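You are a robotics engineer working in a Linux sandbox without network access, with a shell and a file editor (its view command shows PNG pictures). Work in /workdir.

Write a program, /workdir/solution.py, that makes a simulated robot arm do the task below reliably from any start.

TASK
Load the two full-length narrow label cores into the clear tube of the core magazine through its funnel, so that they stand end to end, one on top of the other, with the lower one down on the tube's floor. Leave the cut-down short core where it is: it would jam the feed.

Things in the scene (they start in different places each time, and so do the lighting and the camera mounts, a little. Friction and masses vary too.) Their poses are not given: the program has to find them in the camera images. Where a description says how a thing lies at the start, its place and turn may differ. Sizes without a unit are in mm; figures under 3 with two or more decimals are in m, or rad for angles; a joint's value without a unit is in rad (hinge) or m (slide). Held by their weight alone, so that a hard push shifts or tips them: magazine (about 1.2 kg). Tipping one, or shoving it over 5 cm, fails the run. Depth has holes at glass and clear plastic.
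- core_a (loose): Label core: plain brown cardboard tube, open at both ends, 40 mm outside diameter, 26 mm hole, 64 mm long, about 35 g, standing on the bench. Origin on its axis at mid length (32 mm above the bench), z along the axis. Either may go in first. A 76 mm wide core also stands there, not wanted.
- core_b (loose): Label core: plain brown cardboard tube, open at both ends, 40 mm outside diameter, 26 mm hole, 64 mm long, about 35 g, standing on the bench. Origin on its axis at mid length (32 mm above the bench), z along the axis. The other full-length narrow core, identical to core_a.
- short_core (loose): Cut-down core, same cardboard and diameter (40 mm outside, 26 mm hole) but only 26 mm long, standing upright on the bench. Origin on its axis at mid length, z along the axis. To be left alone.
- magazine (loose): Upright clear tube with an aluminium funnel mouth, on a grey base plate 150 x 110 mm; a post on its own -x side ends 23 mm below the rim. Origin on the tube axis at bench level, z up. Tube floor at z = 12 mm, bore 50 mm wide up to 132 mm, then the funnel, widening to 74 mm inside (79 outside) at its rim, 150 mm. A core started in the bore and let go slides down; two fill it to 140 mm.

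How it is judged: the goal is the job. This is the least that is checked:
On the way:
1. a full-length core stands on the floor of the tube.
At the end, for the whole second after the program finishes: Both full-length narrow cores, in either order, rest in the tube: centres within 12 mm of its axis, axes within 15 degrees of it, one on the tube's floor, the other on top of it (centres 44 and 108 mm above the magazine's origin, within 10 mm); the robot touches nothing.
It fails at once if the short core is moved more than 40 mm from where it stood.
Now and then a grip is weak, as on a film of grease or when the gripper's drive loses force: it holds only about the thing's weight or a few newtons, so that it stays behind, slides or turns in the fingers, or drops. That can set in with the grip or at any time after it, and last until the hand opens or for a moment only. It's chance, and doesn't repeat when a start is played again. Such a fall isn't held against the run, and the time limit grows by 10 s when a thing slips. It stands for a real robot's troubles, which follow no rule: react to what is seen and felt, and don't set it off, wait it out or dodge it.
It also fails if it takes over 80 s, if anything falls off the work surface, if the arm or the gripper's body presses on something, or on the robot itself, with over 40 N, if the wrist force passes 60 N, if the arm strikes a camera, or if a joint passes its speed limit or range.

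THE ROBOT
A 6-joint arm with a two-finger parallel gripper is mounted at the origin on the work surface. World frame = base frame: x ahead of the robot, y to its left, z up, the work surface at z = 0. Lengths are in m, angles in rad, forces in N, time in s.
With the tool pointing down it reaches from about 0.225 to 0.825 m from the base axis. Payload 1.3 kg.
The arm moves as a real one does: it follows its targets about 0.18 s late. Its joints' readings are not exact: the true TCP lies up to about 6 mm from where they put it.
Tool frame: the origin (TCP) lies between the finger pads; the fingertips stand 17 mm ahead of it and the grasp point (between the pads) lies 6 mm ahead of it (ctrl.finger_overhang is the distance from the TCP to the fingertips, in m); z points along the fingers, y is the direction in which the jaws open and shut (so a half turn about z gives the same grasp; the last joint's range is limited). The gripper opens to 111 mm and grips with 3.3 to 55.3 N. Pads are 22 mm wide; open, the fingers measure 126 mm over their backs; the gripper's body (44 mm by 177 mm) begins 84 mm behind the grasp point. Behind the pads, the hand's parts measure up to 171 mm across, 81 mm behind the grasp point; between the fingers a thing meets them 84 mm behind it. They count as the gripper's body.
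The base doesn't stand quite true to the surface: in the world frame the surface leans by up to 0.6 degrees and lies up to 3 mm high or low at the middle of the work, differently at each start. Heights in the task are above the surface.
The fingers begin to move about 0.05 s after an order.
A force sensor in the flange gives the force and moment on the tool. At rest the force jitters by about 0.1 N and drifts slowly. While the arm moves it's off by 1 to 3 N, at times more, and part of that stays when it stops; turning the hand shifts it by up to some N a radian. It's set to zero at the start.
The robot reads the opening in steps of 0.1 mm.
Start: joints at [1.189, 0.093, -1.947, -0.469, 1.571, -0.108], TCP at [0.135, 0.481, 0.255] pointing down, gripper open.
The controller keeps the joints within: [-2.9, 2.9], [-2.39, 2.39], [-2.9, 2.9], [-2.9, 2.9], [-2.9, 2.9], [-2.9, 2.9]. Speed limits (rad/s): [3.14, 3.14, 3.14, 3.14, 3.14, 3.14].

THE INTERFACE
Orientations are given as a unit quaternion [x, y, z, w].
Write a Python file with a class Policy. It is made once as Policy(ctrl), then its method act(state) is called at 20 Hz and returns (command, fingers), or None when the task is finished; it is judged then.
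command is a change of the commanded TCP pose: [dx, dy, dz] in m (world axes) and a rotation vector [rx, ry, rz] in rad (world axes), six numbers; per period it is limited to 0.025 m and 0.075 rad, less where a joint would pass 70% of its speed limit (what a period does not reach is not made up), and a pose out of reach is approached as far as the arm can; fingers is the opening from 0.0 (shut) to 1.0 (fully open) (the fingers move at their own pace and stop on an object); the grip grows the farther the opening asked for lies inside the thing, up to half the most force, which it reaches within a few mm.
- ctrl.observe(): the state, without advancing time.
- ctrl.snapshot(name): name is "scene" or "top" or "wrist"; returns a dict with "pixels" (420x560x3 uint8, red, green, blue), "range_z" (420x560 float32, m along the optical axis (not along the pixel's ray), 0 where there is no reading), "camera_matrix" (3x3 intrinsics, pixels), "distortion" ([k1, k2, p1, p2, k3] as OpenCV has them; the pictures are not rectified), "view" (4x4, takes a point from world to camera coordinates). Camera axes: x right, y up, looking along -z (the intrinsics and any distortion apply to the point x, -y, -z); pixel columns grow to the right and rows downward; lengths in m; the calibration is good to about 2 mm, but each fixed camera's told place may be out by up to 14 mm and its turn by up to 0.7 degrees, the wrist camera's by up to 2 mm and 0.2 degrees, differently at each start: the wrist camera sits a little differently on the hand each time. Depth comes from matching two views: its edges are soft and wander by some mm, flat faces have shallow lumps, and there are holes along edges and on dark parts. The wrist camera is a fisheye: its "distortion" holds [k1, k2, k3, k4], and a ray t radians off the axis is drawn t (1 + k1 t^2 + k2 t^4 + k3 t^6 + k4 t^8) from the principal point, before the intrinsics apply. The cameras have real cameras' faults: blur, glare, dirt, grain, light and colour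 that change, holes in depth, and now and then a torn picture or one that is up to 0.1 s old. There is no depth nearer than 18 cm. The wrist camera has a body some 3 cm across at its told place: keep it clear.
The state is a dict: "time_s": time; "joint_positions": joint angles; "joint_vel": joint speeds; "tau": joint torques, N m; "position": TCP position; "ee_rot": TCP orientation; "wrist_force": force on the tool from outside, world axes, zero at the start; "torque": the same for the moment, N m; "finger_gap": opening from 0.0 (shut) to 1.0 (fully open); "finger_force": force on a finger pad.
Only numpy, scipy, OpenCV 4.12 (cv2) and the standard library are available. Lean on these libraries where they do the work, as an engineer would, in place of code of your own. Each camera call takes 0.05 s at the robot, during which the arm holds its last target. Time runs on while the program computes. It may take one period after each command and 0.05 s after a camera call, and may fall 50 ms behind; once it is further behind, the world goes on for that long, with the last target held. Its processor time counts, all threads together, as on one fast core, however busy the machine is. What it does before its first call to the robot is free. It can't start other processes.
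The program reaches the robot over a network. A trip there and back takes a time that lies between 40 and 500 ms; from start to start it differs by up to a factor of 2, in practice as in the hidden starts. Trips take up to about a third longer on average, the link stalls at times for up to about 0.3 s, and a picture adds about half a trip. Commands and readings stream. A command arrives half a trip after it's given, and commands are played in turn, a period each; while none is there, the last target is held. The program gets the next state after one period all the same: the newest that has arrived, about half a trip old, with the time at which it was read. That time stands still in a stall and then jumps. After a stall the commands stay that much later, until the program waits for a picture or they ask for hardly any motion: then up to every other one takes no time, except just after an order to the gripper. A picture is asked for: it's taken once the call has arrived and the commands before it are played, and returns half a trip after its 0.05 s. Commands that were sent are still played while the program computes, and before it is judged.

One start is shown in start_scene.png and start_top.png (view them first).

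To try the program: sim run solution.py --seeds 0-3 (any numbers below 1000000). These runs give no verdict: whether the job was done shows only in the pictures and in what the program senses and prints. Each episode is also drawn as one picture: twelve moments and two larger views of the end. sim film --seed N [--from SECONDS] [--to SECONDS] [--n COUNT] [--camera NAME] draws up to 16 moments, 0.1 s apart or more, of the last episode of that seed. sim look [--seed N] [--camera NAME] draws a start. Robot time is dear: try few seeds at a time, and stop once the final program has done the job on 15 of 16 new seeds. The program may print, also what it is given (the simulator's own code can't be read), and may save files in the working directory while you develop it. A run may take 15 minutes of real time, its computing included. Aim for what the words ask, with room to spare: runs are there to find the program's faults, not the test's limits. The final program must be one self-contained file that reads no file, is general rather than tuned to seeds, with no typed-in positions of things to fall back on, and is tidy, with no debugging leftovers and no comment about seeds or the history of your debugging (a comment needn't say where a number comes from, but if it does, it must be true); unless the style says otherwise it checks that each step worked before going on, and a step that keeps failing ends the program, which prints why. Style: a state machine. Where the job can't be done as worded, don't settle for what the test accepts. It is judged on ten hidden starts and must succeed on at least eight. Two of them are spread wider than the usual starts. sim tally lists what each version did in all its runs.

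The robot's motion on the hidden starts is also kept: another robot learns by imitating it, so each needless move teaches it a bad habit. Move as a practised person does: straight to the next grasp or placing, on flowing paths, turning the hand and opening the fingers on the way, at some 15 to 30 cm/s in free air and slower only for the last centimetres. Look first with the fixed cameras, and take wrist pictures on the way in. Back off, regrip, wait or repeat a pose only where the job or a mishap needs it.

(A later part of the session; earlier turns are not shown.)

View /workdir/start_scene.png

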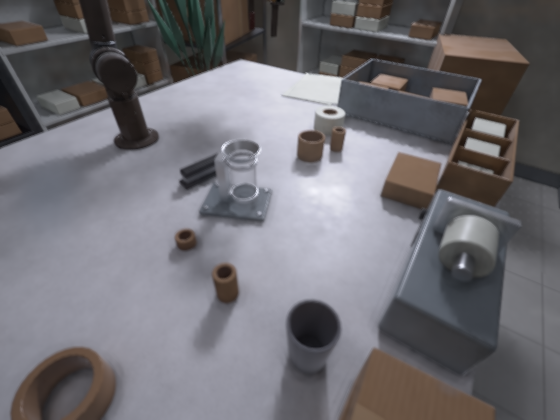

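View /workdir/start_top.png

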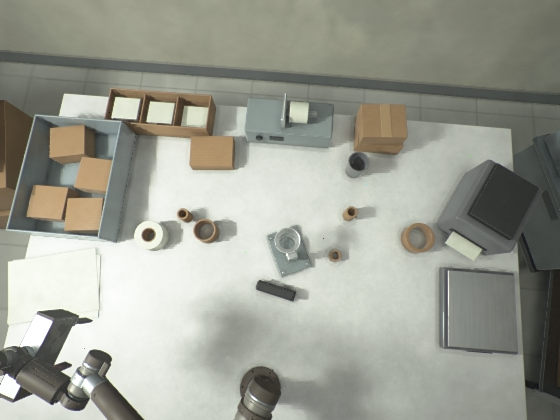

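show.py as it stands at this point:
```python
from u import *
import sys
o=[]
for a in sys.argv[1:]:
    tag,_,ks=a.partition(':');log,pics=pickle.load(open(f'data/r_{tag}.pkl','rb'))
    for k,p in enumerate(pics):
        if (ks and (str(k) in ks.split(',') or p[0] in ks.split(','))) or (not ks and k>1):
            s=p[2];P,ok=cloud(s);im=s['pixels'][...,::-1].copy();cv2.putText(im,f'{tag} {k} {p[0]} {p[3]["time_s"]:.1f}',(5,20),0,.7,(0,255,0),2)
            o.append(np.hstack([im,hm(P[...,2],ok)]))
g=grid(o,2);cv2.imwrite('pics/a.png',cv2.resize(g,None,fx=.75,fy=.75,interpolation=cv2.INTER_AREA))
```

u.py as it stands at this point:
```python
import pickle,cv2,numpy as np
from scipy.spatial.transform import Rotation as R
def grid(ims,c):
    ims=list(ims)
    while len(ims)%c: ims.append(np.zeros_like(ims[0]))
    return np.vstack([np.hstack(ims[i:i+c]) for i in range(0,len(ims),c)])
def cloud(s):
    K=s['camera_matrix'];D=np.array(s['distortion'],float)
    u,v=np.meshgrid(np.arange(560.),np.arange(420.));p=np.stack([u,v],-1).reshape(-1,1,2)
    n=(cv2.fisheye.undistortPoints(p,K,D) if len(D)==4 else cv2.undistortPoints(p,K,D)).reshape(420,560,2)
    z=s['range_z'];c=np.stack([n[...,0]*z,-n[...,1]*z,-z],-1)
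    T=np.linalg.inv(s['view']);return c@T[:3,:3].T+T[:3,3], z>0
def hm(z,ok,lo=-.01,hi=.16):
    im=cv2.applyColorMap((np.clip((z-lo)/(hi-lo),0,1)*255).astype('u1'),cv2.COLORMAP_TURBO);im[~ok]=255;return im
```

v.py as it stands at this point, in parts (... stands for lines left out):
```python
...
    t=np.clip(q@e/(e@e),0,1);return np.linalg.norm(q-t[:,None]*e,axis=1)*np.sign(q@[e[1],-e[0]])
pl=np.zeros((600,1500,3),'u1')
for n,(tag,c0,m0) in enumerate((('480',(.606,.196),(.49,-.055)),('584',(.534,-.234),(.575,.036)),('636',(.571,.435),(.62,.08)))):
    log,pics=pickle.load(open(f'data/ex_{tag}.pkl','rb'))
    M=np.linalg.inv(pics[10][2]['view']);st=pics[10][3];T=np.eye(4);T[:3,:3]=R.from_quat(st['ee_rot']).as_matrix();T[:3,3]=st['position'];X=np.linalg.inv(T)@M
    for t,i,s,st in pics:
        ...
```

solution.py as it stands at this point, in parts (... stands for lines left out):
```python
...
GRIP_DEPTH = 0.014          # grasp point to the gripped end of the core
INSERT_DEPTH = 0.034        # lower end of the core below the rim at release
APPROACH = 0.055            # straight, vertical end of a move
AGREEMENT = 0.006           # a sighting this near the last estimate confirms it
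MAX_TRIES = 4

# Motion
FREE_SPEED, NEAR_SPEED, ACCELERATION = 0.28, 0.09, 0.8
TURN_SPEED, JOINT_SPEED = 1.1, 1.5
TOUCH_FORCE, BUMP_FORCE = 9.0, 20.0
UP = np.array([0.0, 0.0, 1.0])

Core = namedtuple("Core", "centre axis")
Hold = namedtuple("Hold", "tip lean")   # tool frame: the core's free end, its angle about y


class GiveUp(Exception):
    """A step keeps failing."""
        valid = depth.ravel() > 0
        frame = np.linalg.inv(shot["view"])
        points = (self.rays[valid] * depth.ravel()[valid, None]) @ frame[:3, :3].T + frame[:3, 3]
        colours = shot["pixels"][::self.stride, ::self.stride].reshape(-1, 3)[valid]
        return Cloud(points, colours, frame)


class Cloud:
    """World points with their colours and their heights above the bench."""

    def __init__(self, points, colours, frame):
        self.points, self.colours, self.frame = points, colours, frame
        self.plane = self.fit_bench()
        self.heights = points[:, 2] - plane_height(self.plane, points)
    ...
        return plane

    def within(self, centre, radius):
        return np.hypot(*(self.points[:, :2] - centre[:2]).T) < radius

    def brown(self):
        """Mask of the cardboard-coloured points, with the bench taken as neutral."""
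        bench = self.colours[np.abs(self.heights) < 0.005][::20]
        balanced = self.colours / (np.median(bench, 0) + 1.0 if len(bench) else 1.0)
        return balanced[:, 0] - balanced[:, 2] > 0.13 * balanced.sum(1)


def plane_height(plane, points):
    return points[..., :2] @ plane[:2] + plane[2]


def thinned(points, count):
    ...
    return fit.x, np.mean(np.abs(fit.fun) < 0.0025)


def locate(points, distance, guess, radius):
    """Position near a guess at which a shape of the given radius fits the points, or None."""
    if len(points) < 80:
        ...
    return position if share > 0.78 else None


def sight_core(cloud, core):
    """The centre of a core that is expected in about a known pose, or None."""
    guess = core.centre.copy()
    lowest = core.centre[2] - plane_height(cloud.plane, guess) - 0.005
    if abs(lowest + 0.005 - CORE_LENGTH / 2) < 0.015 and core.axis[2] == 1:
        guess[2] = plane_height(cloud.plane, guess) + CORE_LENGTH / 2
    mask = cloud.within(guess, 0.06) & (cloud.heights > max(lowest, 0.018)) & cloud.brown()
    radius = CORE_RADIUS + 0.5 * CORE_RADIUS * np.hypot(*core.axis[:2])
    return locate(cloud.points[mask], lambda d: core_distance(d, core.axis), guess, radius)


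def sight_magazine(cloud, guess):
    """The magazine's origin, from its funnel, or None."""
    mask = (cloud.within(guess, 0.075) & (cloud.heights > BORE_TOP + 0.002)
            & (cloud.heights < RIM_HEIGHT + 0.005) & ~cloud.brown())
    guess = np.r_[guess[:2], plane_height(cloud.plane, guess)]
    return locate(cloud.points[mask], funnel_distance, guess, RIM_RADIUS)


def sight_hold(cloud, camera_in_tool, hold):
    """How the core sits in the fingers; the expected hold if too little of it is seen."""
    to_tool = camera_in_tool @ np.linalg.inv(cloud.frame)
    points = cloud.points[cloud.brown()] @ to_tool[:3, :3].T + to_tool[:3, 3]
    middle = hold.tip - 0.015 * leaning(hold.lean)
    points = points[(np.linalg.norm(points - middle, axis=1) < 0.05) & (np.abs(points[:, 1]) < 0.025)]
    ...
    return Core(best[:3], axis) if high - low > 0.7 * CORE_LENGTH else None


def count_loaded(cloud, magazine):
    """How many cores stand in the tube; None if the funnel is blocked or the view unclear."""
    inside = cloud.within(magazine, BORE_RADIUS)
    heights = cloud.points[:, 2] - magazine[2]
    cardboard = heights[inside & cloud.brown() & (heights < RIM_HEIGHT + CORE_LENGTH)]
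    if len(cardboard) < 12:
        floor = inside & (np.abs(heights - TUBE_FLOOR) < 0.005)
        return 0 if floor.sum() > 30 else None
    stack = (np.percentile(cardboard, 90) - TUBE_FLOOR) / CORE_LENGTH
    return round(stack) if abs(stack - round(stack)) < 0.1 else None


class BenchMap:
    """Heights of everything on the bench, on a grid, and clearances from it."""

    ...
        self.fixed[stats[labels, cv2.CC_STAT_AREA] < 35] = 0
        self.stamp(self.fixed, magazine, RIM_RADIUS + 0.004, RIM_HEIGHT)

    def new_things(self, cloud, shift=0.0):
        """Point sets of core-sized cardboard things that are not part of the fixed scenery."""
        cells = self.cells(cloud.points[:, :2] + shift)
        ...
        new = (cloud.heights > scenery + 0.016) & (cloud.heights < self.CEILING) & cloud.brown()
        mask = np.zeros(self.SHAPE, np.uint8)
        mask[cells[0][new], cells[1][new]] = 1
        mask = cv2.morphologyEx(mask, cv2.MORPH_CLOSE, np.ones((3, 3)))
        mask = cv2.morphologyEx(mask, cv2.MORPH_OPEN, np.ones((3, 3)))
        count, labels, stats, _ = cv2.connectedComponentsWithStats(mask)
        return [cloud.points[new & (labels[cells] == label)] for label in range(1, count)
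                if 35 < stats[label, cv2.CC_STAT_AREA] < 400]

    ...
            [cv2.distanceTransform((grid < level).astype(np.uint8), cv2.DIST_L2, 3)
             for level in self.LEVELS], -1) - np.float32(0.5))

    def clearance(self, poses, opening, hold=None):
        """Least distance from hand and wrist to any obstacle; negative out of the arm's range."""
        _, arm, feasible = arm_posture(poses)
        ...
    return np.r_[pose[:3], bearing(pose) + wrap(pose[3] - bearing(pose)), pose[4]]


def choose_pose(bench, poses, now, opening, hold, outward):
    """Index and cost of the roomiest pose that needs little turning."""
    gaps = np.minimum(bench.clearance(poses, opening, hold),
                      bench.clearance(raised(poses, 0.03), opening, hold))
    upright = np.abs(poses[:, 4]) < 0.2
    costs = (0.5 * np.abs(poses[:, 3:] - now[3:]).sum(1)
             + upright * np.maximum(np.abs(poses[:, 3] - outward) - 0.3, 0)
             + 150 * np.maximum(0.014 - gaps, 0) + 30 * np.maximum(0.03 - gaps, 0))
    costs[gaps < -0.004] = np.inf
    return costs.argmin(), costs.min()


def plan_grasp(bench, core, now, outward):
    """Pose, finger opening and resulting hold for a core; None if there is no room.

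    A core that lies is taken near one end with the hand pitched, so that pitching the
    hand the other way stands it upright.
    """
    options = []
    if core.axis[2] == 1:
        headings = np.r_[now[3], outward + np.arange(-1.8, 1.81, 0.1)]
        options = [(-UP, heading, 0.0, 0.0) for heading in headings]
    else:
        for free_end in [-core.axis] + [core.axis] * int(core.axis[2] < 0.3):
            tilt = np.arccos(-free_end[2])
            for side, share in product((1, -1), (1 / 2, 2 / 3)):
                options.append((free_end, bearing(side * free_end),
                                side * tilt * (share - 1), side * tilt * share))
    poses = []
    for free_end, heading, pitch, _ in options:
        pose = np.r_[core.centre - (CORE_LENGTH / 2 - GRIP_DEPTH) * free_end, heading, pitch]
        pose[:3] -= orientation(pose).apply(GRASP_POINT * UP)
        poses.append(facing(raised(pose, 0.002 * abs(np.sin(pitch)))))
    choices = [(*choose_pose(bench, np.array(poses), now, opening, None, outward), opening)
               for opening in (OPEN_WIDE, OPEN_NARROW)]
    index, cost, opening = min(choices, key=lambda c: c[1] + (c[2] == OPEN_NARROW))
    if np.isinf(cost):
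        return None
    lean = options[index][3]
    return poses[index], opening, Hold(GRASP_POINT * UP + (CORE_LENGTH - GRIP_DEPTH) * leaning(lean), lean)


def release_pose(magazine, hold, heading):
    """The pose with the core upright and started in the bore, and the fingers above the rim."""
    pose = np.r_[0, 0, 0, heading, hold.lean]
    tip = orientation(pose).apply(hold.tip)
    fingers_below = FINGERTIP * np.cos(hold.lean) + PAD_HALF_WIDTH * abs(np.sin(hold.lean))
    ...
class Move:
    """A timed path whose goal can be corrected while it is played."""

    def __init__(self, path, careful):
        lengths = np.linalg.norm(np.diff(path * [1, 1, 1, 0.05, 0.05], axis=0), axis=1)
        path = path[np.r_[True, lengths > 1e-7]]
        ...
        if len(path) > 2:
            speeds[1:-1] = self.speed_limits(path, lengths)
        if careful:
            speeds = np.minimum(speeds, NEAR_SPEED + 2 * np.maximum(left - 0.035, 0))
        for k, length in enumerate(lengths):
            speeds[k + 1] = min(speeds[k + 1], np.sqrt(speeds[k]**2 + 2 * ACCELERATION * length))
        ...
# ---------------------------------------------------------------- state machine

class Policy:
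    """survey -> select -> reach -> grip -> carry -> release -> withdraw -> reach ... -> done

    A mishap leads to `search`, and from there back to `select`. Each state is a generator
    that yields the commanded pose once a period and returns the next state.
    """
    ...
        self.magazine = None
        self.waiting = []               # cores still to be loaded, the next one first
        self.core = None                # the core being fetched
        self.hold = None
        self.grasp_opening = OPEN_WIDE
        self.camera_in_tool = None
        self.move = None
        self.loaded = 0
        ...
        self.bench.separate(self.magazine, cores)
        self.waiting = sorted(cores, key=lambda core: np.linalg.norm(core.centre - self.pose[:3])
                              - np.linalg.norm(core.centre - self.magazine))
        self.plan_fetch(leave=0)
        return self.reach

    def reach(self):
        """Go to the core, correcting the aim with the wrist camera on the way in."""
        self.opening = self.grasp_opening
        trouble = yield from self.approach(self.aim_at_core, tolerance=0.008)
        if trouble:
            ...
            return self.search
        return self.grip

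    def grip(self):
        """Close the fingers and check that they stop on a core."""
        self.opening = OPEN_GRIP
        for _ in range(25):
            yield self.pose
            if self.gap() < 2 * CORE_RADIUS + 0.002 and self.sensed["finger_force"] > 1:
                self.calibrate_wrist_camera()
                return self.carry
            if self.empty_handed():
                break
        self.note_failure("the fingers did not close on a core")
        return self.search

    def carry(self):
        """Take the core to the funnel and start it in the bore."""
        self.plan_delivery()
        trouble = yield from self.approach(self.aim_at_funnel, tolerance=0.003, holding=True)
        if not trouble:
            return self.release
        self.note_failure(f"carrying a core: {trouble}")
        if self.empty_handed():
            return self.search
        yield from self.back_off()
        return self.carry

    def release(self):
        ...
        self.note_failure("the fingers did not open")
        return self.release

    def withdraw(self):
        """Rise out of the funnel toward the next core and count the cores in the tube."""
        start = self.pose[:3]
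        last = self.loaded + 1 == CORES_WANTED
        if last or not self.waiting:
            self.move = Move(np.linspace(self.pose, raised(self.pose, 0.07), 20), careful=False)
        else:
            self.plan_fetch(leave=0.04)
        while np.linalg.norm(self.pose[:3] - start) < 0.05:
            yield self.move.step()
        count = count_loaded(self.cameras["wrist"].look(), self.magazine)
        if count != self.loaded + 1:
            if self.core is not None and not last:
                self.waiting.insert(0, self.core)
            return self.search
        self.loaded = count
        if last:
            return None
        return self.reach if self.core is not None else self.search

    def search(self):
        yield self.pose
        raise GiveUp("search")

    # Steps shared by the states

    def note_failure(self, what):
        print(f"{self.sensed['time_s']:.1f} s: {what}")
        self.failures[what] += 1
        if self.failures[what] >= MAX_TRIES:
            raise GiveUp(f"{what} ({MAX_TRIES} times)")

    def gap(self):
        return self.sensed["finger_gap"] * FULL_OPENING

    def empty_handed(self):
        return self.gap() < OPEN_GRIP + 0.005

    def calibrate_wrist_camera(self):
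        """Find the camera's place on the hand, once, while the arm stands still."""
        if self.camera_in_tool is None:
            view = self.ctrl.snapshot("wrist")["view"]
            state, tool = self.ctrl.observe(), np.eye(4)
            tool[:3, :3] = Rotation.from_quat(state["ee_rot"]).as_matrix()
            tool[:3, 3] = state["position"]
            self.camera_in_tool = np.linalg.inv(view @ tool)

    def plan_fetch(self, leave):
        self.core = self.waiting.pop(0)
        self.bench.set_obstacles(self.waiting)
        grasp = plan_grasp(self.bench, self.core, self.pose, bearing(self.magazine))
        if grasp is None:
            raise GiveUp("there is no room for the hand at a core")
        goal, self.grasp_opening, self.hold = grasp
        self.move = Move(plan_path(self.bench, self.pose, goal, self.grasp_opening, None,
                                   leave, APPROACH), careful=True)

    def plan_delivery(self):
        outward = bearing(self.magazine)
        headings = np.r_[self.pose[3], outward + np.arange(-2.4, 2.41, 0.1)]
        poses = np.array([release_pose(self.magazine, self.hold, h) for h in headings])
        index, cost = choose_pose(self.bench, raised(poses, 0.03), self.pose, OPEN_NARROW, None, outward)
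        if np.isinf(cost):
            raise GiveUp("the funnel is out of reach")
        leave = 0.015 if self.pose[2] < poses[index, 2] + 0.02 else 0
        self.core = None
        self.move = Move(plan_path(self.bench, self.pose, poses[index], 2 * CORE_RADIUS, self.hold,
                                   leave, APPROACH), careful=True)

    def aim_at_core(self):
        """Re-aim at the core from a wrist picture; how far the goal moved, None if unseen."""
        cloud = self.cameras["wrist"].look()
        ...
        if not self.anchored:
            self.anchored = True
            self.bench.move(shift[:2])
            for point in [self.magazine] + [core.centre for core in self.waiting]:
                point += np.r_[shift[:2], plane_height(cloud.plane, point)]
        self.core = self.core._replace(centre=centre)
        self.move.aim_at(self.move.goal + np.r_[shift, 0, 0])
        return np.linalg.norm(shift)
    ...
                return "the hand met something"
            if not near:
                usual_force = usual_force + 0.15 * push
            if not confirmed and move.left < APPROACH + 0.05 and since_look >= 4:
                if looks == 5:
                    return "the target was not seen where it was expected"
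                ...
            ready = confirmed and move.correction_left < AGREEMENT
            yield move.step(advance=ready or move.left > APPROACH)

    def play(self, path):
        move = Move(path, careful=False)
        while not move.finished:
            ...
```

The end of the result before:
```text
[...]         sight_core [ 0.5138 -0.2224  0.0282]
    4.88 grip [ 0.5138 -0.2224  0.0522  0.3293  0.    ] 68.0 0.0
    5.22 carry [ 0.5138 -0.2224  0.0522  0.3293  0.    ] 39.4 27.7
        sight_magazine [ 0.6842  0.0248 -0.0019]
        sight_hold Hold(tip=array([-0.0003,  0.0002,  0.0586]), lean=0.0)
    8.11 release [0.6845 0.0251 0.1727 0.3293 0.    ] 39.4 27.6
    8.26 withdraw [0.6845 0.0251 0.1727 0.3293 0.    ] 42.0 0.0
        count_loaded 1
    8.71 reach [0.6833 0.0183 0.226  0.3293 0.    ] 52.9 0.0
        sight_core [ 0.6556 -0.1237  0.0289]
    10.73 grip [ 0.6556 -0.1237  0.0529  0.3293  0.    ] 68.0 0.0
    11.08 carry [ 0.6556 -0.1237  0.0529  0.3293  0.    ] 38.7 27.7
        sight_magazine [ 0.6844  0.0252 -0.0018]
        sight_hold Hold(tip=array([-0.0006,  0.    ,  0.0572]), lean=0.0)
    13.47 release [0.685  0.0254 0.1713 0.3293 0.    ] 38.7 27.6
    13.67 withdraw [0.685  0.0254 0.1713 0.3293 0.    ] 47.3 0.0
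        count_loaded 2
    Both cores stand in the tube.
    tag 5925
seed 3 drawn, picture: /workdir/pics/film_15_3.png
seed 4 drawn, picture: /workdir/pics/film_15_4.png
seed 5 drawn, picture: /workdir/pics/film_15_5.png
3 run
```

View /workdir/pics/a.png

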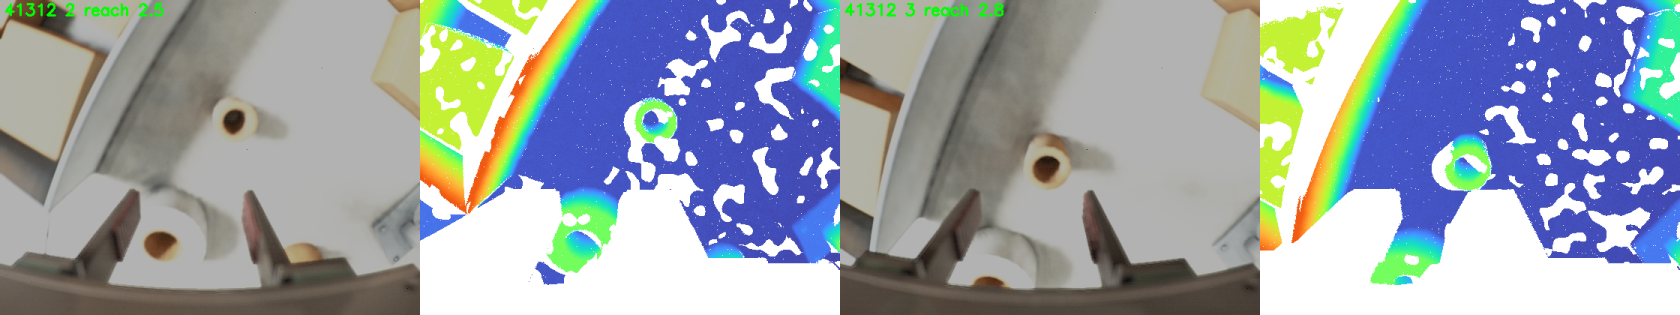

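```bash
cd /workdir; python3 show.py 50284:withdraw,carry 82060:withdraw 5925:withdraw
cat > v.py <<'E'
from u import *
np.set_printoptions(precision=3,suppress=True,linewidth=200)
for tag in(50284,82060,5925):
    log,pics=pickle.load(open(f'data/r_{tag}.pkl','rb'))
    for p in pics:
        if p[0] in('withdraw','carry'):
            P,ok=cloud(p[2]);P=P[::2,::2][ok[::2,::2]]-p[4];h=P[np.hypot(P[:,0],P[:,1])<.023,2]
            print(p[0],p[3]['position'][2].round(3),np.histogram(h,[0,.008,.016,.04,.07,.082,.11,.134,.146,.16,.3])[0])
log,pics=pickle.load(open(f'data/r_50284.pkl','rb'))
t=np.array([l[0]['time_s'] for l in log]);p=np.array([l[0]['position'] for l in log]);v=np.linalg.norm(np.diff(p,axis=0),axis=1)/np.maximum(np.diff(t),1e-3)
im=np.full((700,1600,3),255,'u1')
def pl(x,y,c):cv2.polylines(im,[np.c_[x*105,y].astype('i4')],False,c,2)
pl(t[1:],340-v*1000,(255,0,0));pl(t,700-p[:,2]*1200,(0,0,255));pl(t,340-np.array([l[0]['finger_gap'] for l in log])*100,(0,150,0))
pl(t,700-np.array([np.linalg.norm(l[0]['wrist_force']) for l in log])*20,(0,0,0))
cv2.imwrite('pics/b.png',im);print([(l[3],round(l[4],3)) for l in log if l[4]>.02])
E
python3 v.py
```

View /workdir/pics/a.png

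View /workdir/pics/b.png

View /workdir/pics/film_15_3.png

```text
carry 0.24 [ 0 80 12  1  0  0 35 22  0  0]
withdraw 0.208 [  0   0   0  43 119   0   0   0   0   0]
carry 0.246 [ 0  0  0 15 75  0  0  0  0  0]
withdraw 0.201 [  0   0   0   0   0  66 243 536   0   0]
carry 0.24 [ 0 63  0  0  0  0  0  0  0  0]
withdraw 0.209 [  0   0  13  57 140   2   0   0   0   0]
carry 0.242 [ 0  0  0 11 73  0  0  0  0  0]
withdraw 0.205 [  0   0   0   0   0  62 215 505   0   0]
carry 0.246 [ 0 13  0  0  0  0  0  0  0  0]
withdraw 0.208 [  0   0   4  68 124   1   1   0   0   0]
carry 0.226 [ 0  0  0 37 93  0  0  0  0  0]
withdraw 0.201 [  0   0   0   0   0  48 274 530   0   0]
[('reach', 0.214), ('withdraw', 0.03)]
```

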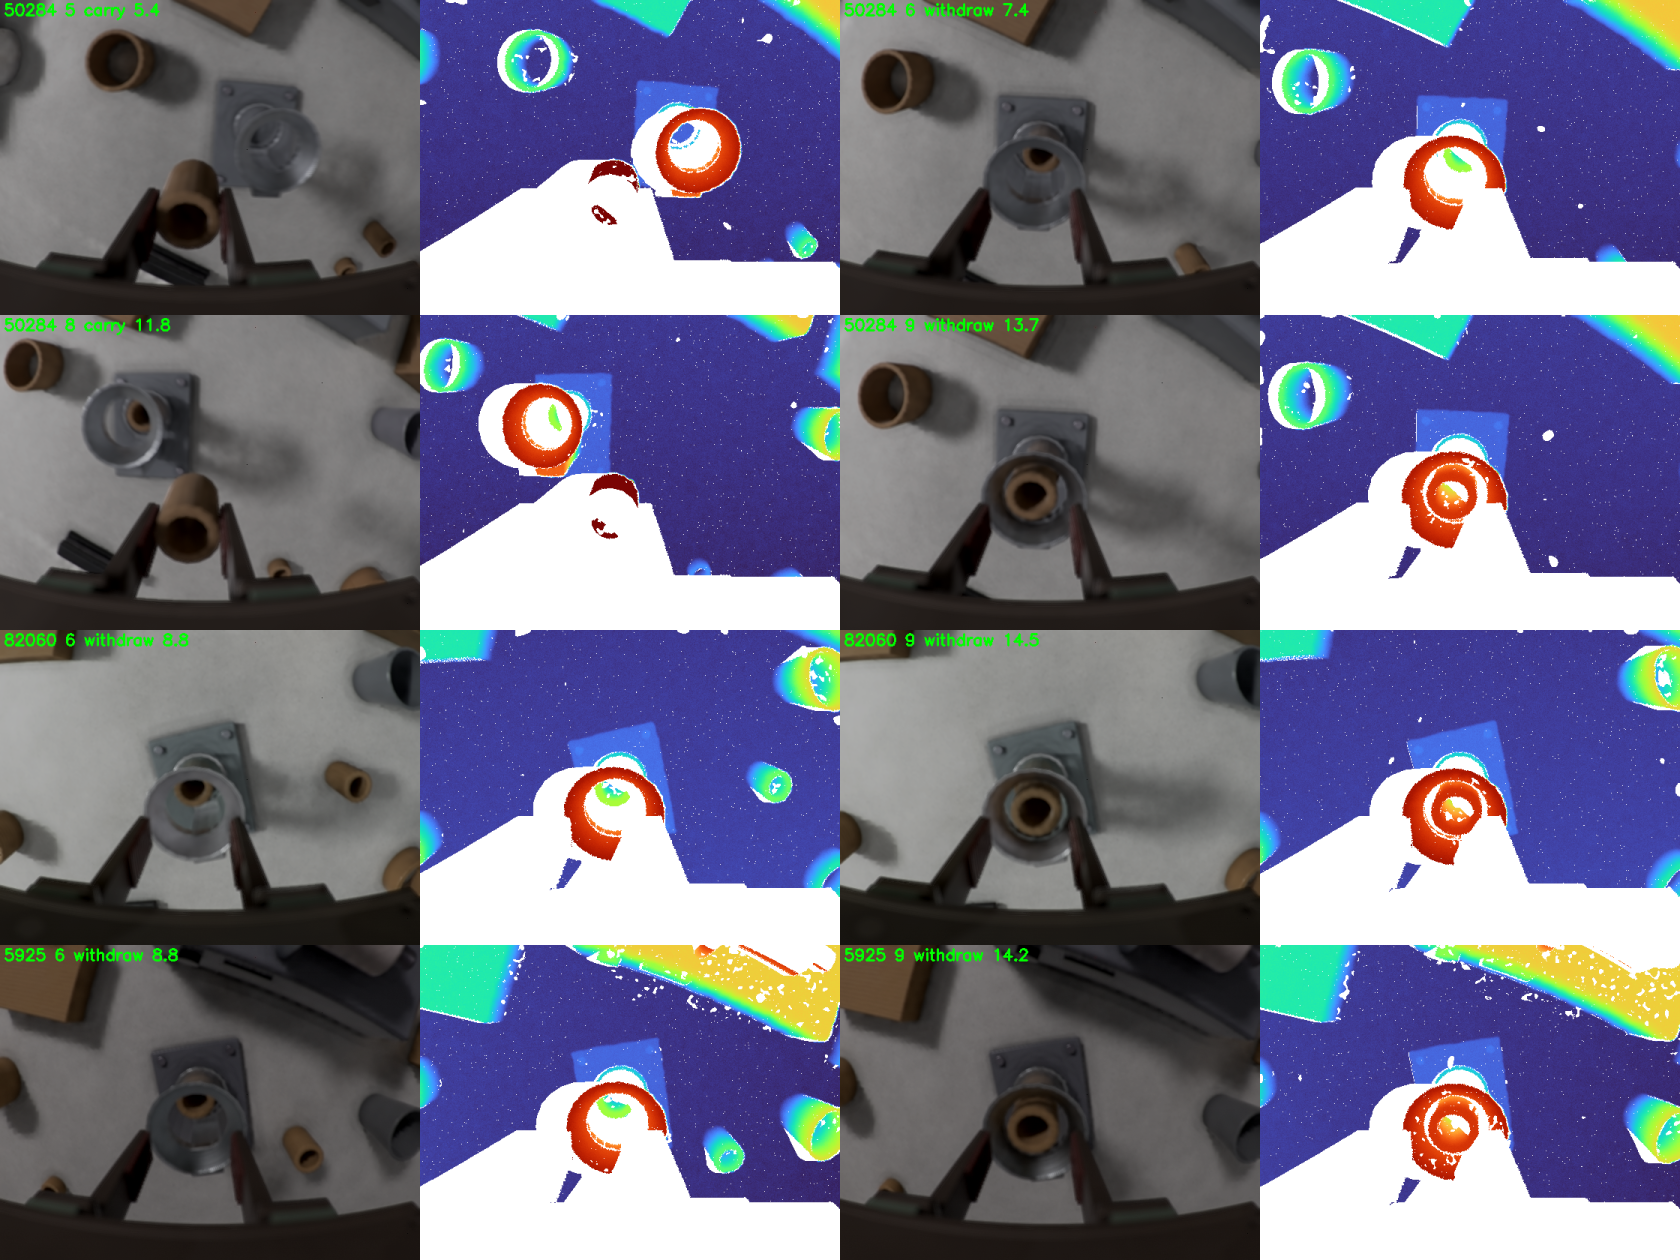

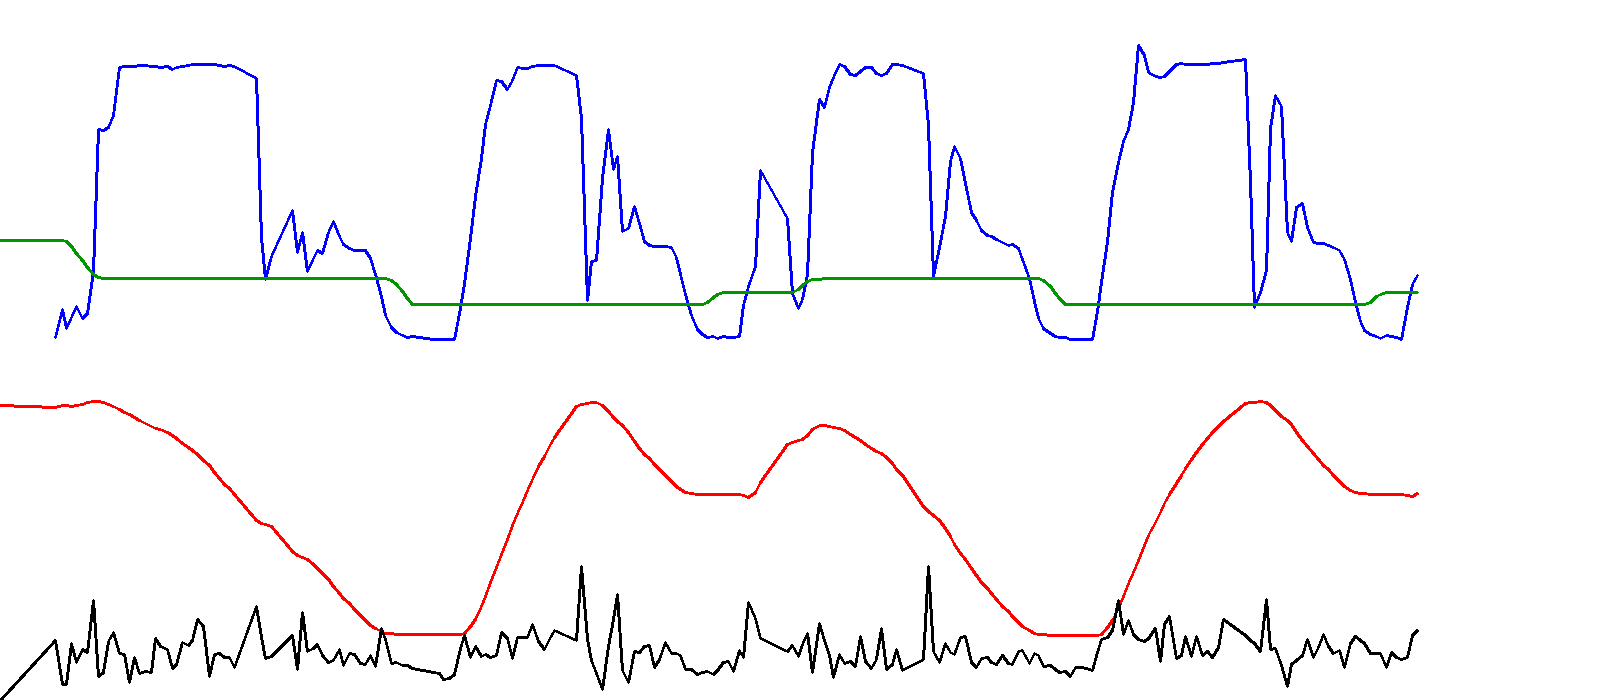

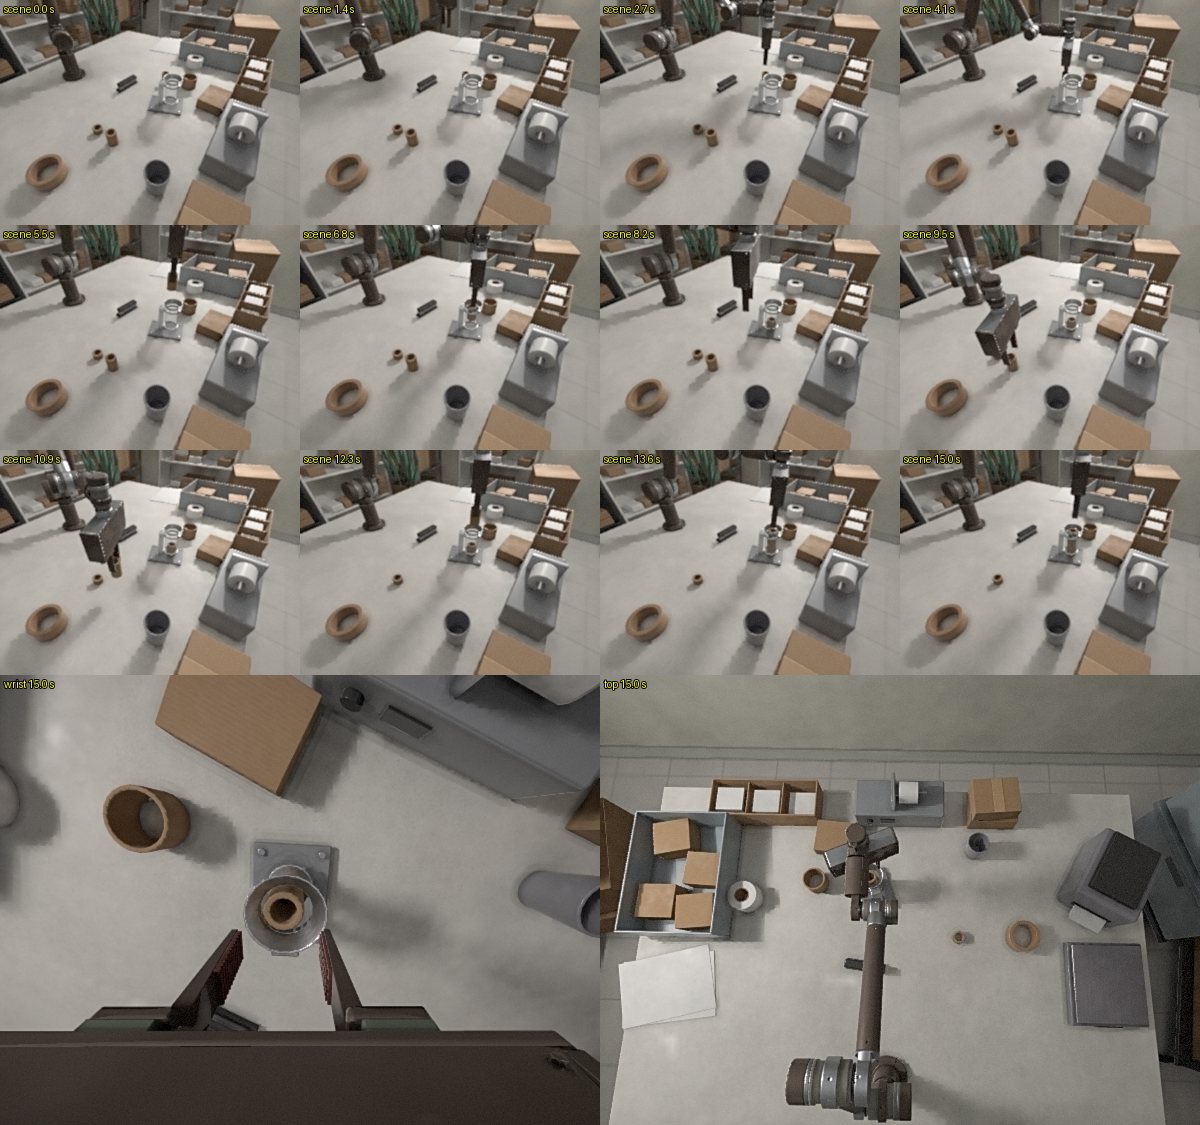

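```bash
cd /workdir; python3 - <<'E'
import re
s=open('solution.py').read()
def rep(a,b):
    global s
    assert s.count(a)==1,(s.count(a),a);s=s.replace(a,b)
def between(a,b,new):
    global s
    i=s.index(a);j=s.index(b,i);s=s[:i]+new+s[j:]
rep('''        colours = shot["pixels"][::self.stride, ::self.stride].reshape(-1, 3)[valid]
        return Cloud(points, colours, frame)''','''        return Cloud(points, frame)''')
rep('''"""World points with their colours and their heights above the bench."""

    def __init__(self, points, colours, frame):
        self.points, self.colours, self.frame = points, colours, frame''','''"""World points, their heights above the bench, and the frame of the camera."""

    def __init__(self, points, frame):
        self.points, self.frame = points, frame''')
between('\n    def brown(self)','\n\ndef plane_height','')
between('def sight_core','def sight_magazine','''def sight_core(cloud, core):
    """The centre of a core that is expected in about a known pose, or None."""
    guess, bench = core.centre.copy(), plane_height(cloud.plane, core.centre)
    if upright(core) and guess[2] < CORE_LENGTH / 2 + 0.009:
        guess[2] = bench + CORE_LENGTH / 2
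    mask = cloud.within(guess, 0.06) & (cloud.points[:, 2] > guess[2] - 0.002)
    return locate(cloud.points[mask], lambda offsets: core_distance(offsets, core.axis), guess)


''')
rep('''            & (cloud.heights < RIM_HEIGHT + 0.005) & ~cloud.brown())''','''            & (cloud.heights < RIM_HEIGHT + 0.005))''')
rep("funnel_distance, guess, RIM_RADIUS)","funnel_distance, guess)")
rep("cloud.points[cloud.brown()] @","cloud.points @")
between('def locate(','def sight_core','''def locate(points, distance, guess):
    """Position near a guess at which a shape fits the points, or None."""
    if len(points) < 80:
        return None
    steps = np.arange(-0.032, 0.033, 0.004)
    trials = guess + np.array(list(product(steps, steps, [0])))
    misses = np.abs(distance(thinned(points, 100) - trials[:, None]))
    start = trials[np.minimum(misses, 0.005).sum(1).argmin()]
    points = thinned(points[np.abs(distance(points - start)) < 0.009], 300)
    if len(points) < 80:
        return None
    position, share = robust_fit(lambda p: distance(points - p), start)
    return position if share > 0.8 else None


''')
rep('''def plane_height(''','''def upright(core):
    return core.axis[2] == 1


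def plane_height(''')
rep("    if core.axis[2] == 1:\n","    if upright(core):\n")
rep("    upright = np.abs(poses[:, 4]) < 0.2","    vertical = np.abs(poses[:, 4]) < 0.2")
rep("+ upright * np","+ vertical * np")
between('def count_loaded','class BenchMap','''def count_loaded(cloud, magazine):
    """How many cores stand in the tube; None if the funnel is blocked or the view unclear."""
    heights = cloud.points[cloud.within(magazine, BORE_RADIUS - 0.003), 2] - magazine[2]
    if (heights > RIM_HEIGHT - 0.002).sum() > 20:
        return None
    for count, least in ((2, 100), (1, 20), (0, 20)):
        if (np.abs(heights - TUBE_FLOOR - count * CORE_LENGTH) < 0.005).sum() > least:
            return count
    return None


''')
between('    def new_things','    def clearance','''    def scenery(self, cores):
        grid = self.fixed.copy()
        for core in cores:
            self.stamp(grid, core.centre, CORE_RADIUS, CORE_LENGTH)
        return grid

    def new_things(self, cloud, cores, magazine):
        """Point sets of core-sized things, other than the scenery and the known cores."""
        cells = self.cells(cloud.points)
        known = cv2.dilate(self.scenery(cores), np.ones((3, 3)))[cells]
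        in_funnel = cloud.within(magazine, 0.06) & (cloud.heights > BORE_TOP)
        in_funnel[in_funnel] = funnel_distance(cloud.points[in_funnel] - magazine) < -0.005
        new = ((cloud.heights > known + 0.017) | in_funnel) & (cloud.heights < self.CEILING)
        mask = np.zeros(self.SHAPE, np.uint8)
        mask[cells[0][new], cells[1][new]] = 1
        mask = cv2.morphologyEx(mask, cv2.MORPH_CLOSE, np.ones((2, 2)), anchor=(0, 0))
        count, labels, stats, _ = cv2.connectedComponentsWithStats(mask)
        return [cloud.points[new & (labels[cells] == label)] for label in range(1, count)
                if 35 < stats[label, cv2.CC_STAT_AREA] < 400]

    def set_obstacles(self, cores, close_up=None):
        """Prepare clearance queries against the scenery, the given cores and a wrist cloud."""
        grid = self.scenery(cores)
        if close_up is not None:
            grid = np.maximum(grid, self.smoothed(self.rasterise(close_up)))
        self.distances = self.CELL * (np.stack(
            [cv2.distanceTransform((grid < level).astype(np.uint8), cv2.DIST_L2, 3)
             for level in self.LEVELS], -1) - np.float32(0.5))

''')
rep('''        mask = cv2.morphologyEx(mask, cv2.MORPH_CLOSE, np.ones((2, 2)), anchor=(0, 0))
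        count, labels, stats, _ = cv2.connectedComponentsWithStats(mask)
''','''        mask = cv2.morphologyEx(mask, cv2.MORPH_CLOSE, np.ones((3, 3)))
        thick = cv2.morphologyEx(mask, cv2.MORPH_OPEN, np.ones((3, 3)))
        count, labels, stats, _ = cv2.connectedComponentsWithStats(thick)
''')
# grasp options
between('def plan_grasp','def release_pose','''def plan_grasp(bench, core, now, outward):
    """The best grasp of a core; None if there is no room for the hand.

    A core that lies is taken near one end with the hand pitched, so that pitching the
    hand the other way stands it upright.
    """
    if upright(core):
        headings = np.r_[now[3], outward + np.arange(-1.8, 1.81, 0.1)]
        options = [(-UP, heading, 0.0, 0.0) for heading in headings]
    else:
        free_ends = [-core.axis] + [core.axis] * int(core.axis[2] < 0.3)
        options = [(end, bearing(side * end), -side * share * np.arccos(-end[2]), lift)
                   for end, side, share, lift
                   in product(free_ends, (1, -1), (1 / 2, 1 / 3), (0.002, 0.009))]
    poses = []
    for free_end, heading, pitch, lift in options:
        pose = np.r_[core.centre - (CORE_LENGTH / 2 - GRIP_DEPTH) * free_end, heading, pitch]
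        pose[:3] += lift * UP - orientation(pose).apply(GRASP_POINT * UP)
        poses.append(facing(pose))
    poses, shallowness = np.array(poses), np.array([100 * option[3] for option in options])
    openings = (OPEN_WIDE, OPEN_NARROW)
    costs = np.array([pose_costs(bench, poses, now, opening, outward) + shallowness + rank
                      for rank, opening in enumerate(openings)])
    rank, index = np.unravel_index(costs.argmin(), costs.shape)
    if np.isinf(costs.min()):
        return None
    pose, free_end = poses[index], options[index][0]
    tip, axis = orientation(pose).inv().apply(
        [core.centre + CORE_LENGTH / 2 * free_end - pose[:3], free_end])
    return Grasp(pose, openings[rank], Hold(tip, np.arctan2(axis[0], axis[2])))


''')
between('def choose_pose','def plan_grasp','''def pose_costs(bench, poses, now, opening, outward):
    """Low for poses with room around the hand that need little turning; infinite if blocked."""
    gaps = np.minimum(bench.clearance(poses, opening), bench.clearance(raised(poses, 0.03), opening))
    vertical = np.abs(poses[:, 4]) < 0.2
    costs = (0.5 * np.abs(poses[:, 3:] - now[3:]).sum(1)
             + vertical * np.maximum(np.abs(poses[:, 3] - outward) - 0.3, 0)
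             + 200 * np.maximum(0.014 - gaps, 0) + 30 * np.maximum(0.03 - gaps, 0))
    return np.where(gaps > -0.004, costs, np.inf)


''')
rep('''its angle about y
''','''its angle about y
Grasp = namedtuple("Grasp", "pose opening hold")
''')
rep("np.minimum(speeds, NEAR_SPEED + 2 * np.maximum(left - 0.035, 0))","np.minimum(speeds, np.interp(left, (0.025, APPROACH, LOOK_DISTANCE, 0.15),\n                                                  (NEAR_SPEED, LOOK_SPEED, LOOK_SPEED, FREE_SPEED)))")
rep("FREE_SPEED, NEAR_SPEED, ACCELERATION = 0.28, 0.09, 0.8","FREE_SPEED, LOOK_SPEED, NEAR_SPEED, ACCELERATION = 0.28, 0.14, 0.09, 0.8")
rep("AGREEMENT =","LOOK_DISTANCE = 0.095       # path left when the wrist camera first looks\nAGREEMENT =")
rep("move.left < APPROACH + 0.05 and","move.left < LOOK_DISTANCE and")
rep("MAX_TRIES = 4","SEARCH_HEIGHT = 0.25\nMAX_TRIES = 4")
rep("        self.grasp_opening = OPEN_WIDE\n","        self.grasp = None\n")
rep("self.opening = self.grasp_opening","self.opening = self.grasp.opening")
between("    def grip(self)","    def carry",'''    def grip(self):
        """Close the fingers and check that they stop on a core."""
        self.opening, self.hold = OPEN_GRIP, self.grasp.hold
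        for tick in range(25):
            yield self.pose
            if tick == 3 and self.camera_in_tool is None:
                self.calibrate_wrist_camera()
            if self.empty_handed():
                break
            if (tick >= 3 and self.gap() < 2 * CORE_RADIUS + 0.002
                    and self.sensed["finger_force"] > 1):
                return self.carry
        self.note_failure("the fingers did not close on a core")
        return self.search

''')
between("    def withdraw","    # Steps shared",'''    def withdraw(self):
        """Rise out of the funnel toward the next core and count the cores in the tube."""
        start = self.pose[:3]
        if self.waiting:
            self.plan_fetch(self.waiting[0], leave=0.04)
        else:
            self.move = Move(np.linspace(self.pose, raised(self.pose, 0.06), 20))
        while not self.move.finished and (np.linalg.norm(self.pose[:3] - start) < 0.05
                                          or not self.waiting):
            yield self.move.step()
        if count_loaded(self.cameras["wrist"].look(), self.magazine) != self.loaded + 1:
            self.note_failure("the released core was not seen in its place")
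            self.spots = [self.magazine]
            return self.search
        self.loaded += 1
        if self.loaded == CORES_WANTED:
            return None
        return self.reach if self.waiting else self.search

    def search(self):
        """Look for the missing core with the wrist camera: here first, then at each spot."""
        self.opening = OPEN_WIDE
        self.spots = self.spots or [self.pose[:3]]
        lowest = RIM_HEIGHT + 0.08 if np.hypot(*(self.pose - np.r_[self.magazine, 0, 0])[:2]) < 0.1 else 0.13
        yield from self.rise(max(lowest - self.pose[2], 0.01))
        while True:
            core, cloud = yield from self.inspect()
            if self.loaded == CORES_WANTED:
                return None
            if core is not None or self.loaded + len(self.waiting) >= CORES_WANTED:
                break
            if not self.spots:
                return self.widen_search
            yield from self.go_above(self.spots.pop(0))
        self.spots = []
        if core is None:
            self.plan_fetch(self.waiting[0], leave=0.01)
        else:
            self.waiting.insert(0, core)
            self.plan_fetch(core, leave=0, close_up=cloud.without(core))
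        return self.reach

    def widen_search(self):
        """Ask the fixed cameras where to look; if the arm hides the core, swing it aside."""
        self.note_failure("a core is missing")
        for name in ("top", "scene"):
            cloud = self.cameras[name].look()
            cloud.points[:, :2] += self.bench.shifts[name]
            for points in self.bench.new_things(cloud, self.waiting, self.magazine):
                spot = points.mean(0)
                if np.hypot(*spot[:2]) < REACH and all(np.linalg.norm(spot - other) > 0.06
                                                       for other in self.spots):
                    self.spots.append(spot)
        if self.spots:
            self.spots.sort(key=lambda spot: np.linalg.norm(spot - self.pose[:3]))
            yield from self.go_above(self.spots.pop(0))
            return self.search
        aside = bearing(self.pose) - np.copysign(0.8, bearing(self.pose))
        yield from self.go_above(0.45 * np.array([np.cos(aside), np.sin(aside), 0]))
        return self.search

''')
rep('''        self.spots = self.spots or [self.pose[:3]]
        lowest = RIM_HEIGHT + 0.08 if np.hypot(*(self.pose - np.r_[self.magazine, 0, 0])[:2]) < 0.1 else 0.13
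        yield from self.rise(max(lowest - self.pose[2], 0.01))
''','''        over_funnel = np.linalg.norm(self.pose[:2] - self.magazine[:2]) < 0.1
        yield from self.rise((RIM_HEIGHT if over_funnel else CORE_LENGTH) + 0.075 - self.pose[2])
''')
rep('''        self.opening = self.grasp.opening
''','''        self.core, self.opening = self.waiting.pop(0), self.grasp.opening
        self.spots = [self.core.centre]
''')
rep('''        if self.empty_handed():
            return self.search
        yield from self.back_off()
''','''        if self.empty_handed():
            self.spots = [self.sensed["position"], self.magazine]
            return self.search
        yield from self.rise(APPROACH if self.pose[2] < RIM_HEIGHT + APPROACH else 0)
''')
rep("        self.plan_fetch(leave=0)\n","        self.plan_fetch(self.waiting[0], leave=0)\n")
rep("        self.hold = None\n","        self.spots = []                 # where to look if it goes missing\n        self.hold = None\n")
between("    def calibrate_wrist_camera","    def aim_at_core",'''    def calibrate_wrist_camera(self):
        """Find the camera's place on the hand while the arm stands still."""
        view = self.ctrl.snapshot("wrist")["view"]
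        state, tool = self.ctrl.observe(), np.eye(4)
        tool[:3, :3] = Rotation.from_quat(state["ee_rot"]).as_matrix()
        tool[:3, 3] = state["position"]
        self.camera_in_tool = np.linalg.inv(view @ tool)

    def plan_fetch(self, core, leave, close_up=None):
        self.bench.set_obstacles(self.waiting[1:], close_up)
        self.grasp = plan_grasp(self.bench, core, self.pose, bearing(self.magazine))
        if self.grasp is None:
            raise GiveUp("there is no room for the hand at a core")
        self.move = Move(plan_path(self.bench, self.pose, self.grasp.pose, self.grasp.opening,
                                   None, leave, APPROACH), careful=True)

    def plan_delivery(self):
        outward = bearing(self.magazine)
        headings = np.r_[self.pose[3], outward + np.arange(-2.4, 2.41, 0.1)]
        poses = np.array([release_pose(self.magazine, self.hold, h) for h in headings])
        costs = pose_costs(self.bench, raised(poses, 0.03), self.pose, OPEN_NARROW, outward)
        if np.isinf(costs.min()):
            raise GiveUp("the funnel is out of reach")
        leave = 0.02 if self.pose[2] < RIM_HEIGHT + APPROACH else 0
        self.move = Move(plan_path(self.bench, self.pose, poses[costs.argmin()], 2 * CORE_RADIUS,
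                                   self.hold, leave, APPROACH), careful=True)

''')
rep('''            for point in [self.magazine] + [core.centre for core in self.waiting]:
                point += np.r_[shift[:2], plane_height(cloud.plane, point)]
''','''            for point, height in [(self.magazine, 0)] + [(core.centre, CORE_LENGTH / 2)
                                                         for core in self.waiting]:
                point[:] = *(point + shift)[:2], plane_height(cloud.plane, point) + height
''')
s=s[:s.index("    def play(self")]+'''    def inspect(self):
        """Count the loaded cores and wait for a stray one in view to come to rest.

        Returns that core, or None, and the last wrist cloud.
        """
        previous = None
        for attempt in range(8):
            for _ in range(5):
                yield self.pose
            cloud = self.cameras["wrist"].look()
            magazine = sight_magazine(cloud, self.magazine)
            if magazine is not None:
                self.magazine = magazine
                self.loaded = max(self.loaded, count_loaded(cloud, magazine) or 0)
            if self.loaded + len(self.waiting) >= CORES_WANTED:
                break
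            things = self.bench.new_things(cloud, self.waiting, self.magazine)
            things.sort(key=lambda points: np.linalg.norm(points[0, :2] - self.pose[:2]))
            fits = (fit_loose_core(points, cloud.frame[:3, 3]) for points in things[:3])
            core = next((fit for fit in fits if fit is not None), None)
            if core is None and previous is None and attempt > 0:
                break
            if core and previous and np.linalg.norm(core.centre - previous.centre) < 0.003:
                return core, cloud
            previous = core
        return None, cloud

    def go_above(self, spot):
        """Bring the wrist camera over a spot, with the tool pointing down."""
        radius = np.clip(np.hypot(*spot[:2]) - 0.04, 0.3, REACH - 0.05)
        angle = bearing(spot)
        goal = np.array([radius * np.cos(angle), radius * np.sin(angle), SEARCH_HEIGHT, angle, 0])
        self.bench.set_obstacles(self.waiting)
        yield from self.play(plan_path(self.bench, self.pose, goal, self.opening, None, 0, 0))

    def rise(self, height):
        if height > 0.002:
            yield from self.play(np.linspace(self.pose, raised(self.pose, height), 20))

    def play(self, path):
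        move = Move(path)
        while not move.finished:
            yield move.step()
'''
rep("def __init__(self, path, careful):","def __init__(self, path, careful=False):")
rep('''        return np.hypot(*(self.points[:, :2] - centre[:2]).T) < radius
''','''        return np.hypot(*(self.points[:, :2] - centre[:2]).T) < radius

    def without(self, core):
        """The cloud with a core, and the soft edges around it, pressed flat."""
        cloud = Cloud(self.points, self.frame)
        cloud.heights[core_distance(self.points - core.centre, core.axis) < 0.013] = 0
        return cloud
''')
rep('''survey -> select -> reach -> grip -> carry -> release -> withdraw -> reach ... -> done

    A mishap leads to `search`, and from there back to `select`.''','''survey -> reach -> grip -> carry -> release -> withdraw -> reach ... -> done

    A mishap leads to `search`, and from there back to `reach`.''')
open('solution.py','w').write(s)
E
cat > off2.py <<'E'
import pickle,numpy as np,time,glob
from solution import *
import solution as S
np.set_printoptions(precision=4,suppress=True,linewidth=200)
class C:
    def __init__(s,d):s.d=d
    def snapshot(s,n):return s.d[n]
rng=np.random.default_rng(0)
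for tag in('480','584','636'):
    log,pics=pickle.load(open(f'data/ex_{tag}.pkl','rb'));d={}
    d['top']=pics[0][2];d['scene']=pics[2][2];c=C(d);p=Policy(c);p.act(log[0][0])
    d['wrist']=[q[2] for q in pics if q[0]=='still'][0]
    if tag=='584': pass
    print(p.aim_at_core(),p.core.centre)
    for t,i,s,st in pics[-3:]:
        n={'dropw':'wrist','top3':'top','scene3':'scene'}[t];d[n]=s;cl=p.cameras[n].look()
        if n!='wrist': cl.points[:,:2]+=p.bench.shifts[n]
        th=p.bench.new_things(cl,p.waiting,p.magazine);print(n,[(x.mean(0),len(x)) for x in th])
        if n=='wrist':
            for x in th:
                t0=time.process_time();k=fit_loose_core(x,cl.frame[:3,3]);print('  ',k,time.process_time()-t0)
                if k:
                    p.bench.set_obstacles(p.waiting,cl.without(k));print(plan_grasp(p.bench,k,np.r_[st['position'],0,0],0),sight_core(cl,k))
    b=p.bench;b.set_obstacles(p.waiting);res=[]
    for _ in range(400):
        f=rng.random();xy=f*p.magazine[:2]+(1-f)*p.core.centre[:2]+rng.normal(0,.05,2);a=rng.random()*np.pi;ax=np.array([np.cos(a),np.sin(a),0]);cen=np.r_[xy,plane_height(b.plane,xy)+.02]
        if min(b.distances[b.cells(cen+t*ax)][1] for t in(-.015,0,.015))<.018: continue
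        res.append((np.hypot(*(xy-p.magazine[:2])),plan_grasp(b,Core(cen,ax),np.r_[xy,.25,0,0],0) is not None))
    res=np.array(res);print([(lo,round(res[(res[:,0]>lo)&(res[:,0]<hi),1].mean(),2),((res[:,0]>lo)&(res[:,0]<hi)).sum()) for lo,hi in((0,.09),(.09,.13),(.13,.2),(.2,1))])
for f in sorted(glob.glob('data/r_*.pkl')):
    log,pics=pickle.load(open(f,'rb'));d={};cam=Camera(C(d),'wrist',2);o=[]
    for q in pics[2:]:
        d['wrist']=q[2];cl=cam.look()
        if q[0]=='reach':
            g=[l for l in log[q[1]:] if l[3] in('grip','search')][0][1];o.append(sight_core(cl,Core(np.r_[g[:2]+[.02,-.02],.032],UP)))
        if q[0]=='carry':o.append(sight_magazine(cl,q[4]))
        if q[0]=='withdraw':o.append((count_loaded(cl,q[4]),sight_magazine(cl,q[4])))
    print(f,*o)
E
OMP_NUM_THREADS=1 python3 off2.py
```

```text
0.0035056365195444417 [0.6044 0.1961 0.0303]
wrist [(array([0.634 , 0.2917, 0.0337]), 503)]
   Core(centre=array([0.6337, 0.2947, 0.0253]), axis=array([ 0.2073, -0.9782,  0.008 ])) 0.03833039500000002
Grasp(pose=array([ 0.6293,  0.3152,  0.0323, -1.362 , -0.5263]), opening=0.068, hold=Hold(tip=array([ 0.0424, -0.    ,  0.0325]), lean=np.float64(1.0525547478881554))) [0.634  0.2946 0.0252]
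top []
scene [(array([0.0253, 0.0623, 0.2016]), 136), (array([ 0.0403, -0.0095,  0.1912]), 527), (array([0.6323, 0.2868, 0.0303]), 175), (array([ 0.7687, -0.2457,  0.0799]), 129), (array([0.8744, 0.0287, 0.1499]), 17)]
[(0, np.float64(0.8), np.int64(35)), (0.09, np.float64(0.97), np.int64(62)), (0.13, np.float64(0.99), np.int64(97)), (0.2, np.float64(1.0), np.int64(112))]
0.0040466250716852436 [ 0.5326 -0.2333  0.0283]
wrist [(array([ 0.56  , -0.1652,  0.0316]), 514)]
   Core(centre=array([ 0.5579, -0.164 ,  0.0227]), axis=array([-0.5126, -0.8586,  0.0106])) 0.033282123
Grasp(pose=array([ 0.5471, -0.182 ,  0.0301,  1.0326, -0.5201]), opening=0.068, hold=Hold(tip=array([0.0421, 0.    , 0.033 ]), lean=np.float64(1.0401433060422671))) [ 0.5577 -0.1638  0.0228]
top [(array([ 0.5555, -0.1598,  0.0391]), 190), (array([0.5921, 0.0551, 0.152 ]), 87)]
scene [(array([ 0.5673, -0.1659,  0.029 ]), 582), (array([ 0.7443, -0.2413,  0.0757]), 194)]
[(0, np.float64(0.48), np.int64(29)), (0.09, np.float64(0.79), np.int64(62)), (0.13, np.float64(0.94), np.int64(100)), (0.2, np.float64(0.99), np.int64(120))]
0.013792558018983643 [0.5693 0.4351 0.0373]
wrist [(array([0.522 , 0.4893, 0.0414]), 517)]
   Core(centre=array([0.5199, 0.4902, 0.0329]), axis=array([-0.7128,  0.7013,  0.0097])) 0.03526318400000017
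Grasp(pose=array([ 0.5349,  0.4755,  0.0399, -0.7773,  0.5268]), opening=0.068, hold=Hold(tip=array([-0.0425,  0.    ,  0.0324]), lean=np.float64(-1.0536747203563341))) [0.5204 0.4913 0.0324]
top [(array([ 0.0085, -0.0651,  0.1811]), 52)]
scene [(array([0.0314, 0.0031, 0.2123]), 250), (array([0.5153, 0.4778, 0.0537]), 144), (array([0.6101, 0.0972, 0.1586]), 335)]
[(0, np.float64(0.86), np.int64(14)), (0.09, np.float64(0.89), np.int64(54)), (0.13, np.float64(0.97), np.int64(74)), (0.2, np.float64(0.98), np.int64(171))]
data/r_11482.pkl [0.6044 0.1955 0.0301] [ 0.49   -0.0559 -0.0004] (None, None)
data/r_3765.pkl [ 0.5323 -0.2346  0.0284] [ 0.5728  0.0384 -0.0019] (None, None)
data/r_41312.pkl [0.5688 0.4348 0.0372] [0.5694 0.4346 0.0373] [0.5694 0.4346 0.0372] [0.6239 0.0832 0.0034] [0.6243 0.0829 0.0035] (None, None)
data/r_50284.pkl [0.488  0.2278 0.0293] [0.4883 0.2281 0.0294] [ 0.6045  0.0659 -0.0021] (1, array([ 0.6049,  0.0661, -0.0019])) [ 0.5258 -0.2294  0.0287] [ 0.6053  0.0661 -0.0019] (2, array([ 0.605 ,  0.0662, -0.0018]))
data/r_5925.pkl [ 0.5136 -0.2221  0.0282] [ 0.5137 -0.2224  0.0281] [ 0.6843  0.0248 -0.0019] (1, array([ 0.684 ,  0.0256, -0.0018])) [ 0.6556 -0.1237  0.0289] [ 0.6844  0.0252 -0.0018] (2, array([ 0.684 ,  0.0255, -0.0018]))
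data/r_82060.pkl [ 0.4491 -0.1643  0.0334] [ 0.4497 -0.1644  0.0336] [ 0.5897 -0.0768  0.0004] (1, array([ 0.5896, -0.0765,  0.0006])) [ 0.6173 -0.2615  0.0325] [ 0.5898 -0.0765  0.0007] (2, array([ 0.5895, -0.0764,  0.0006]))
```

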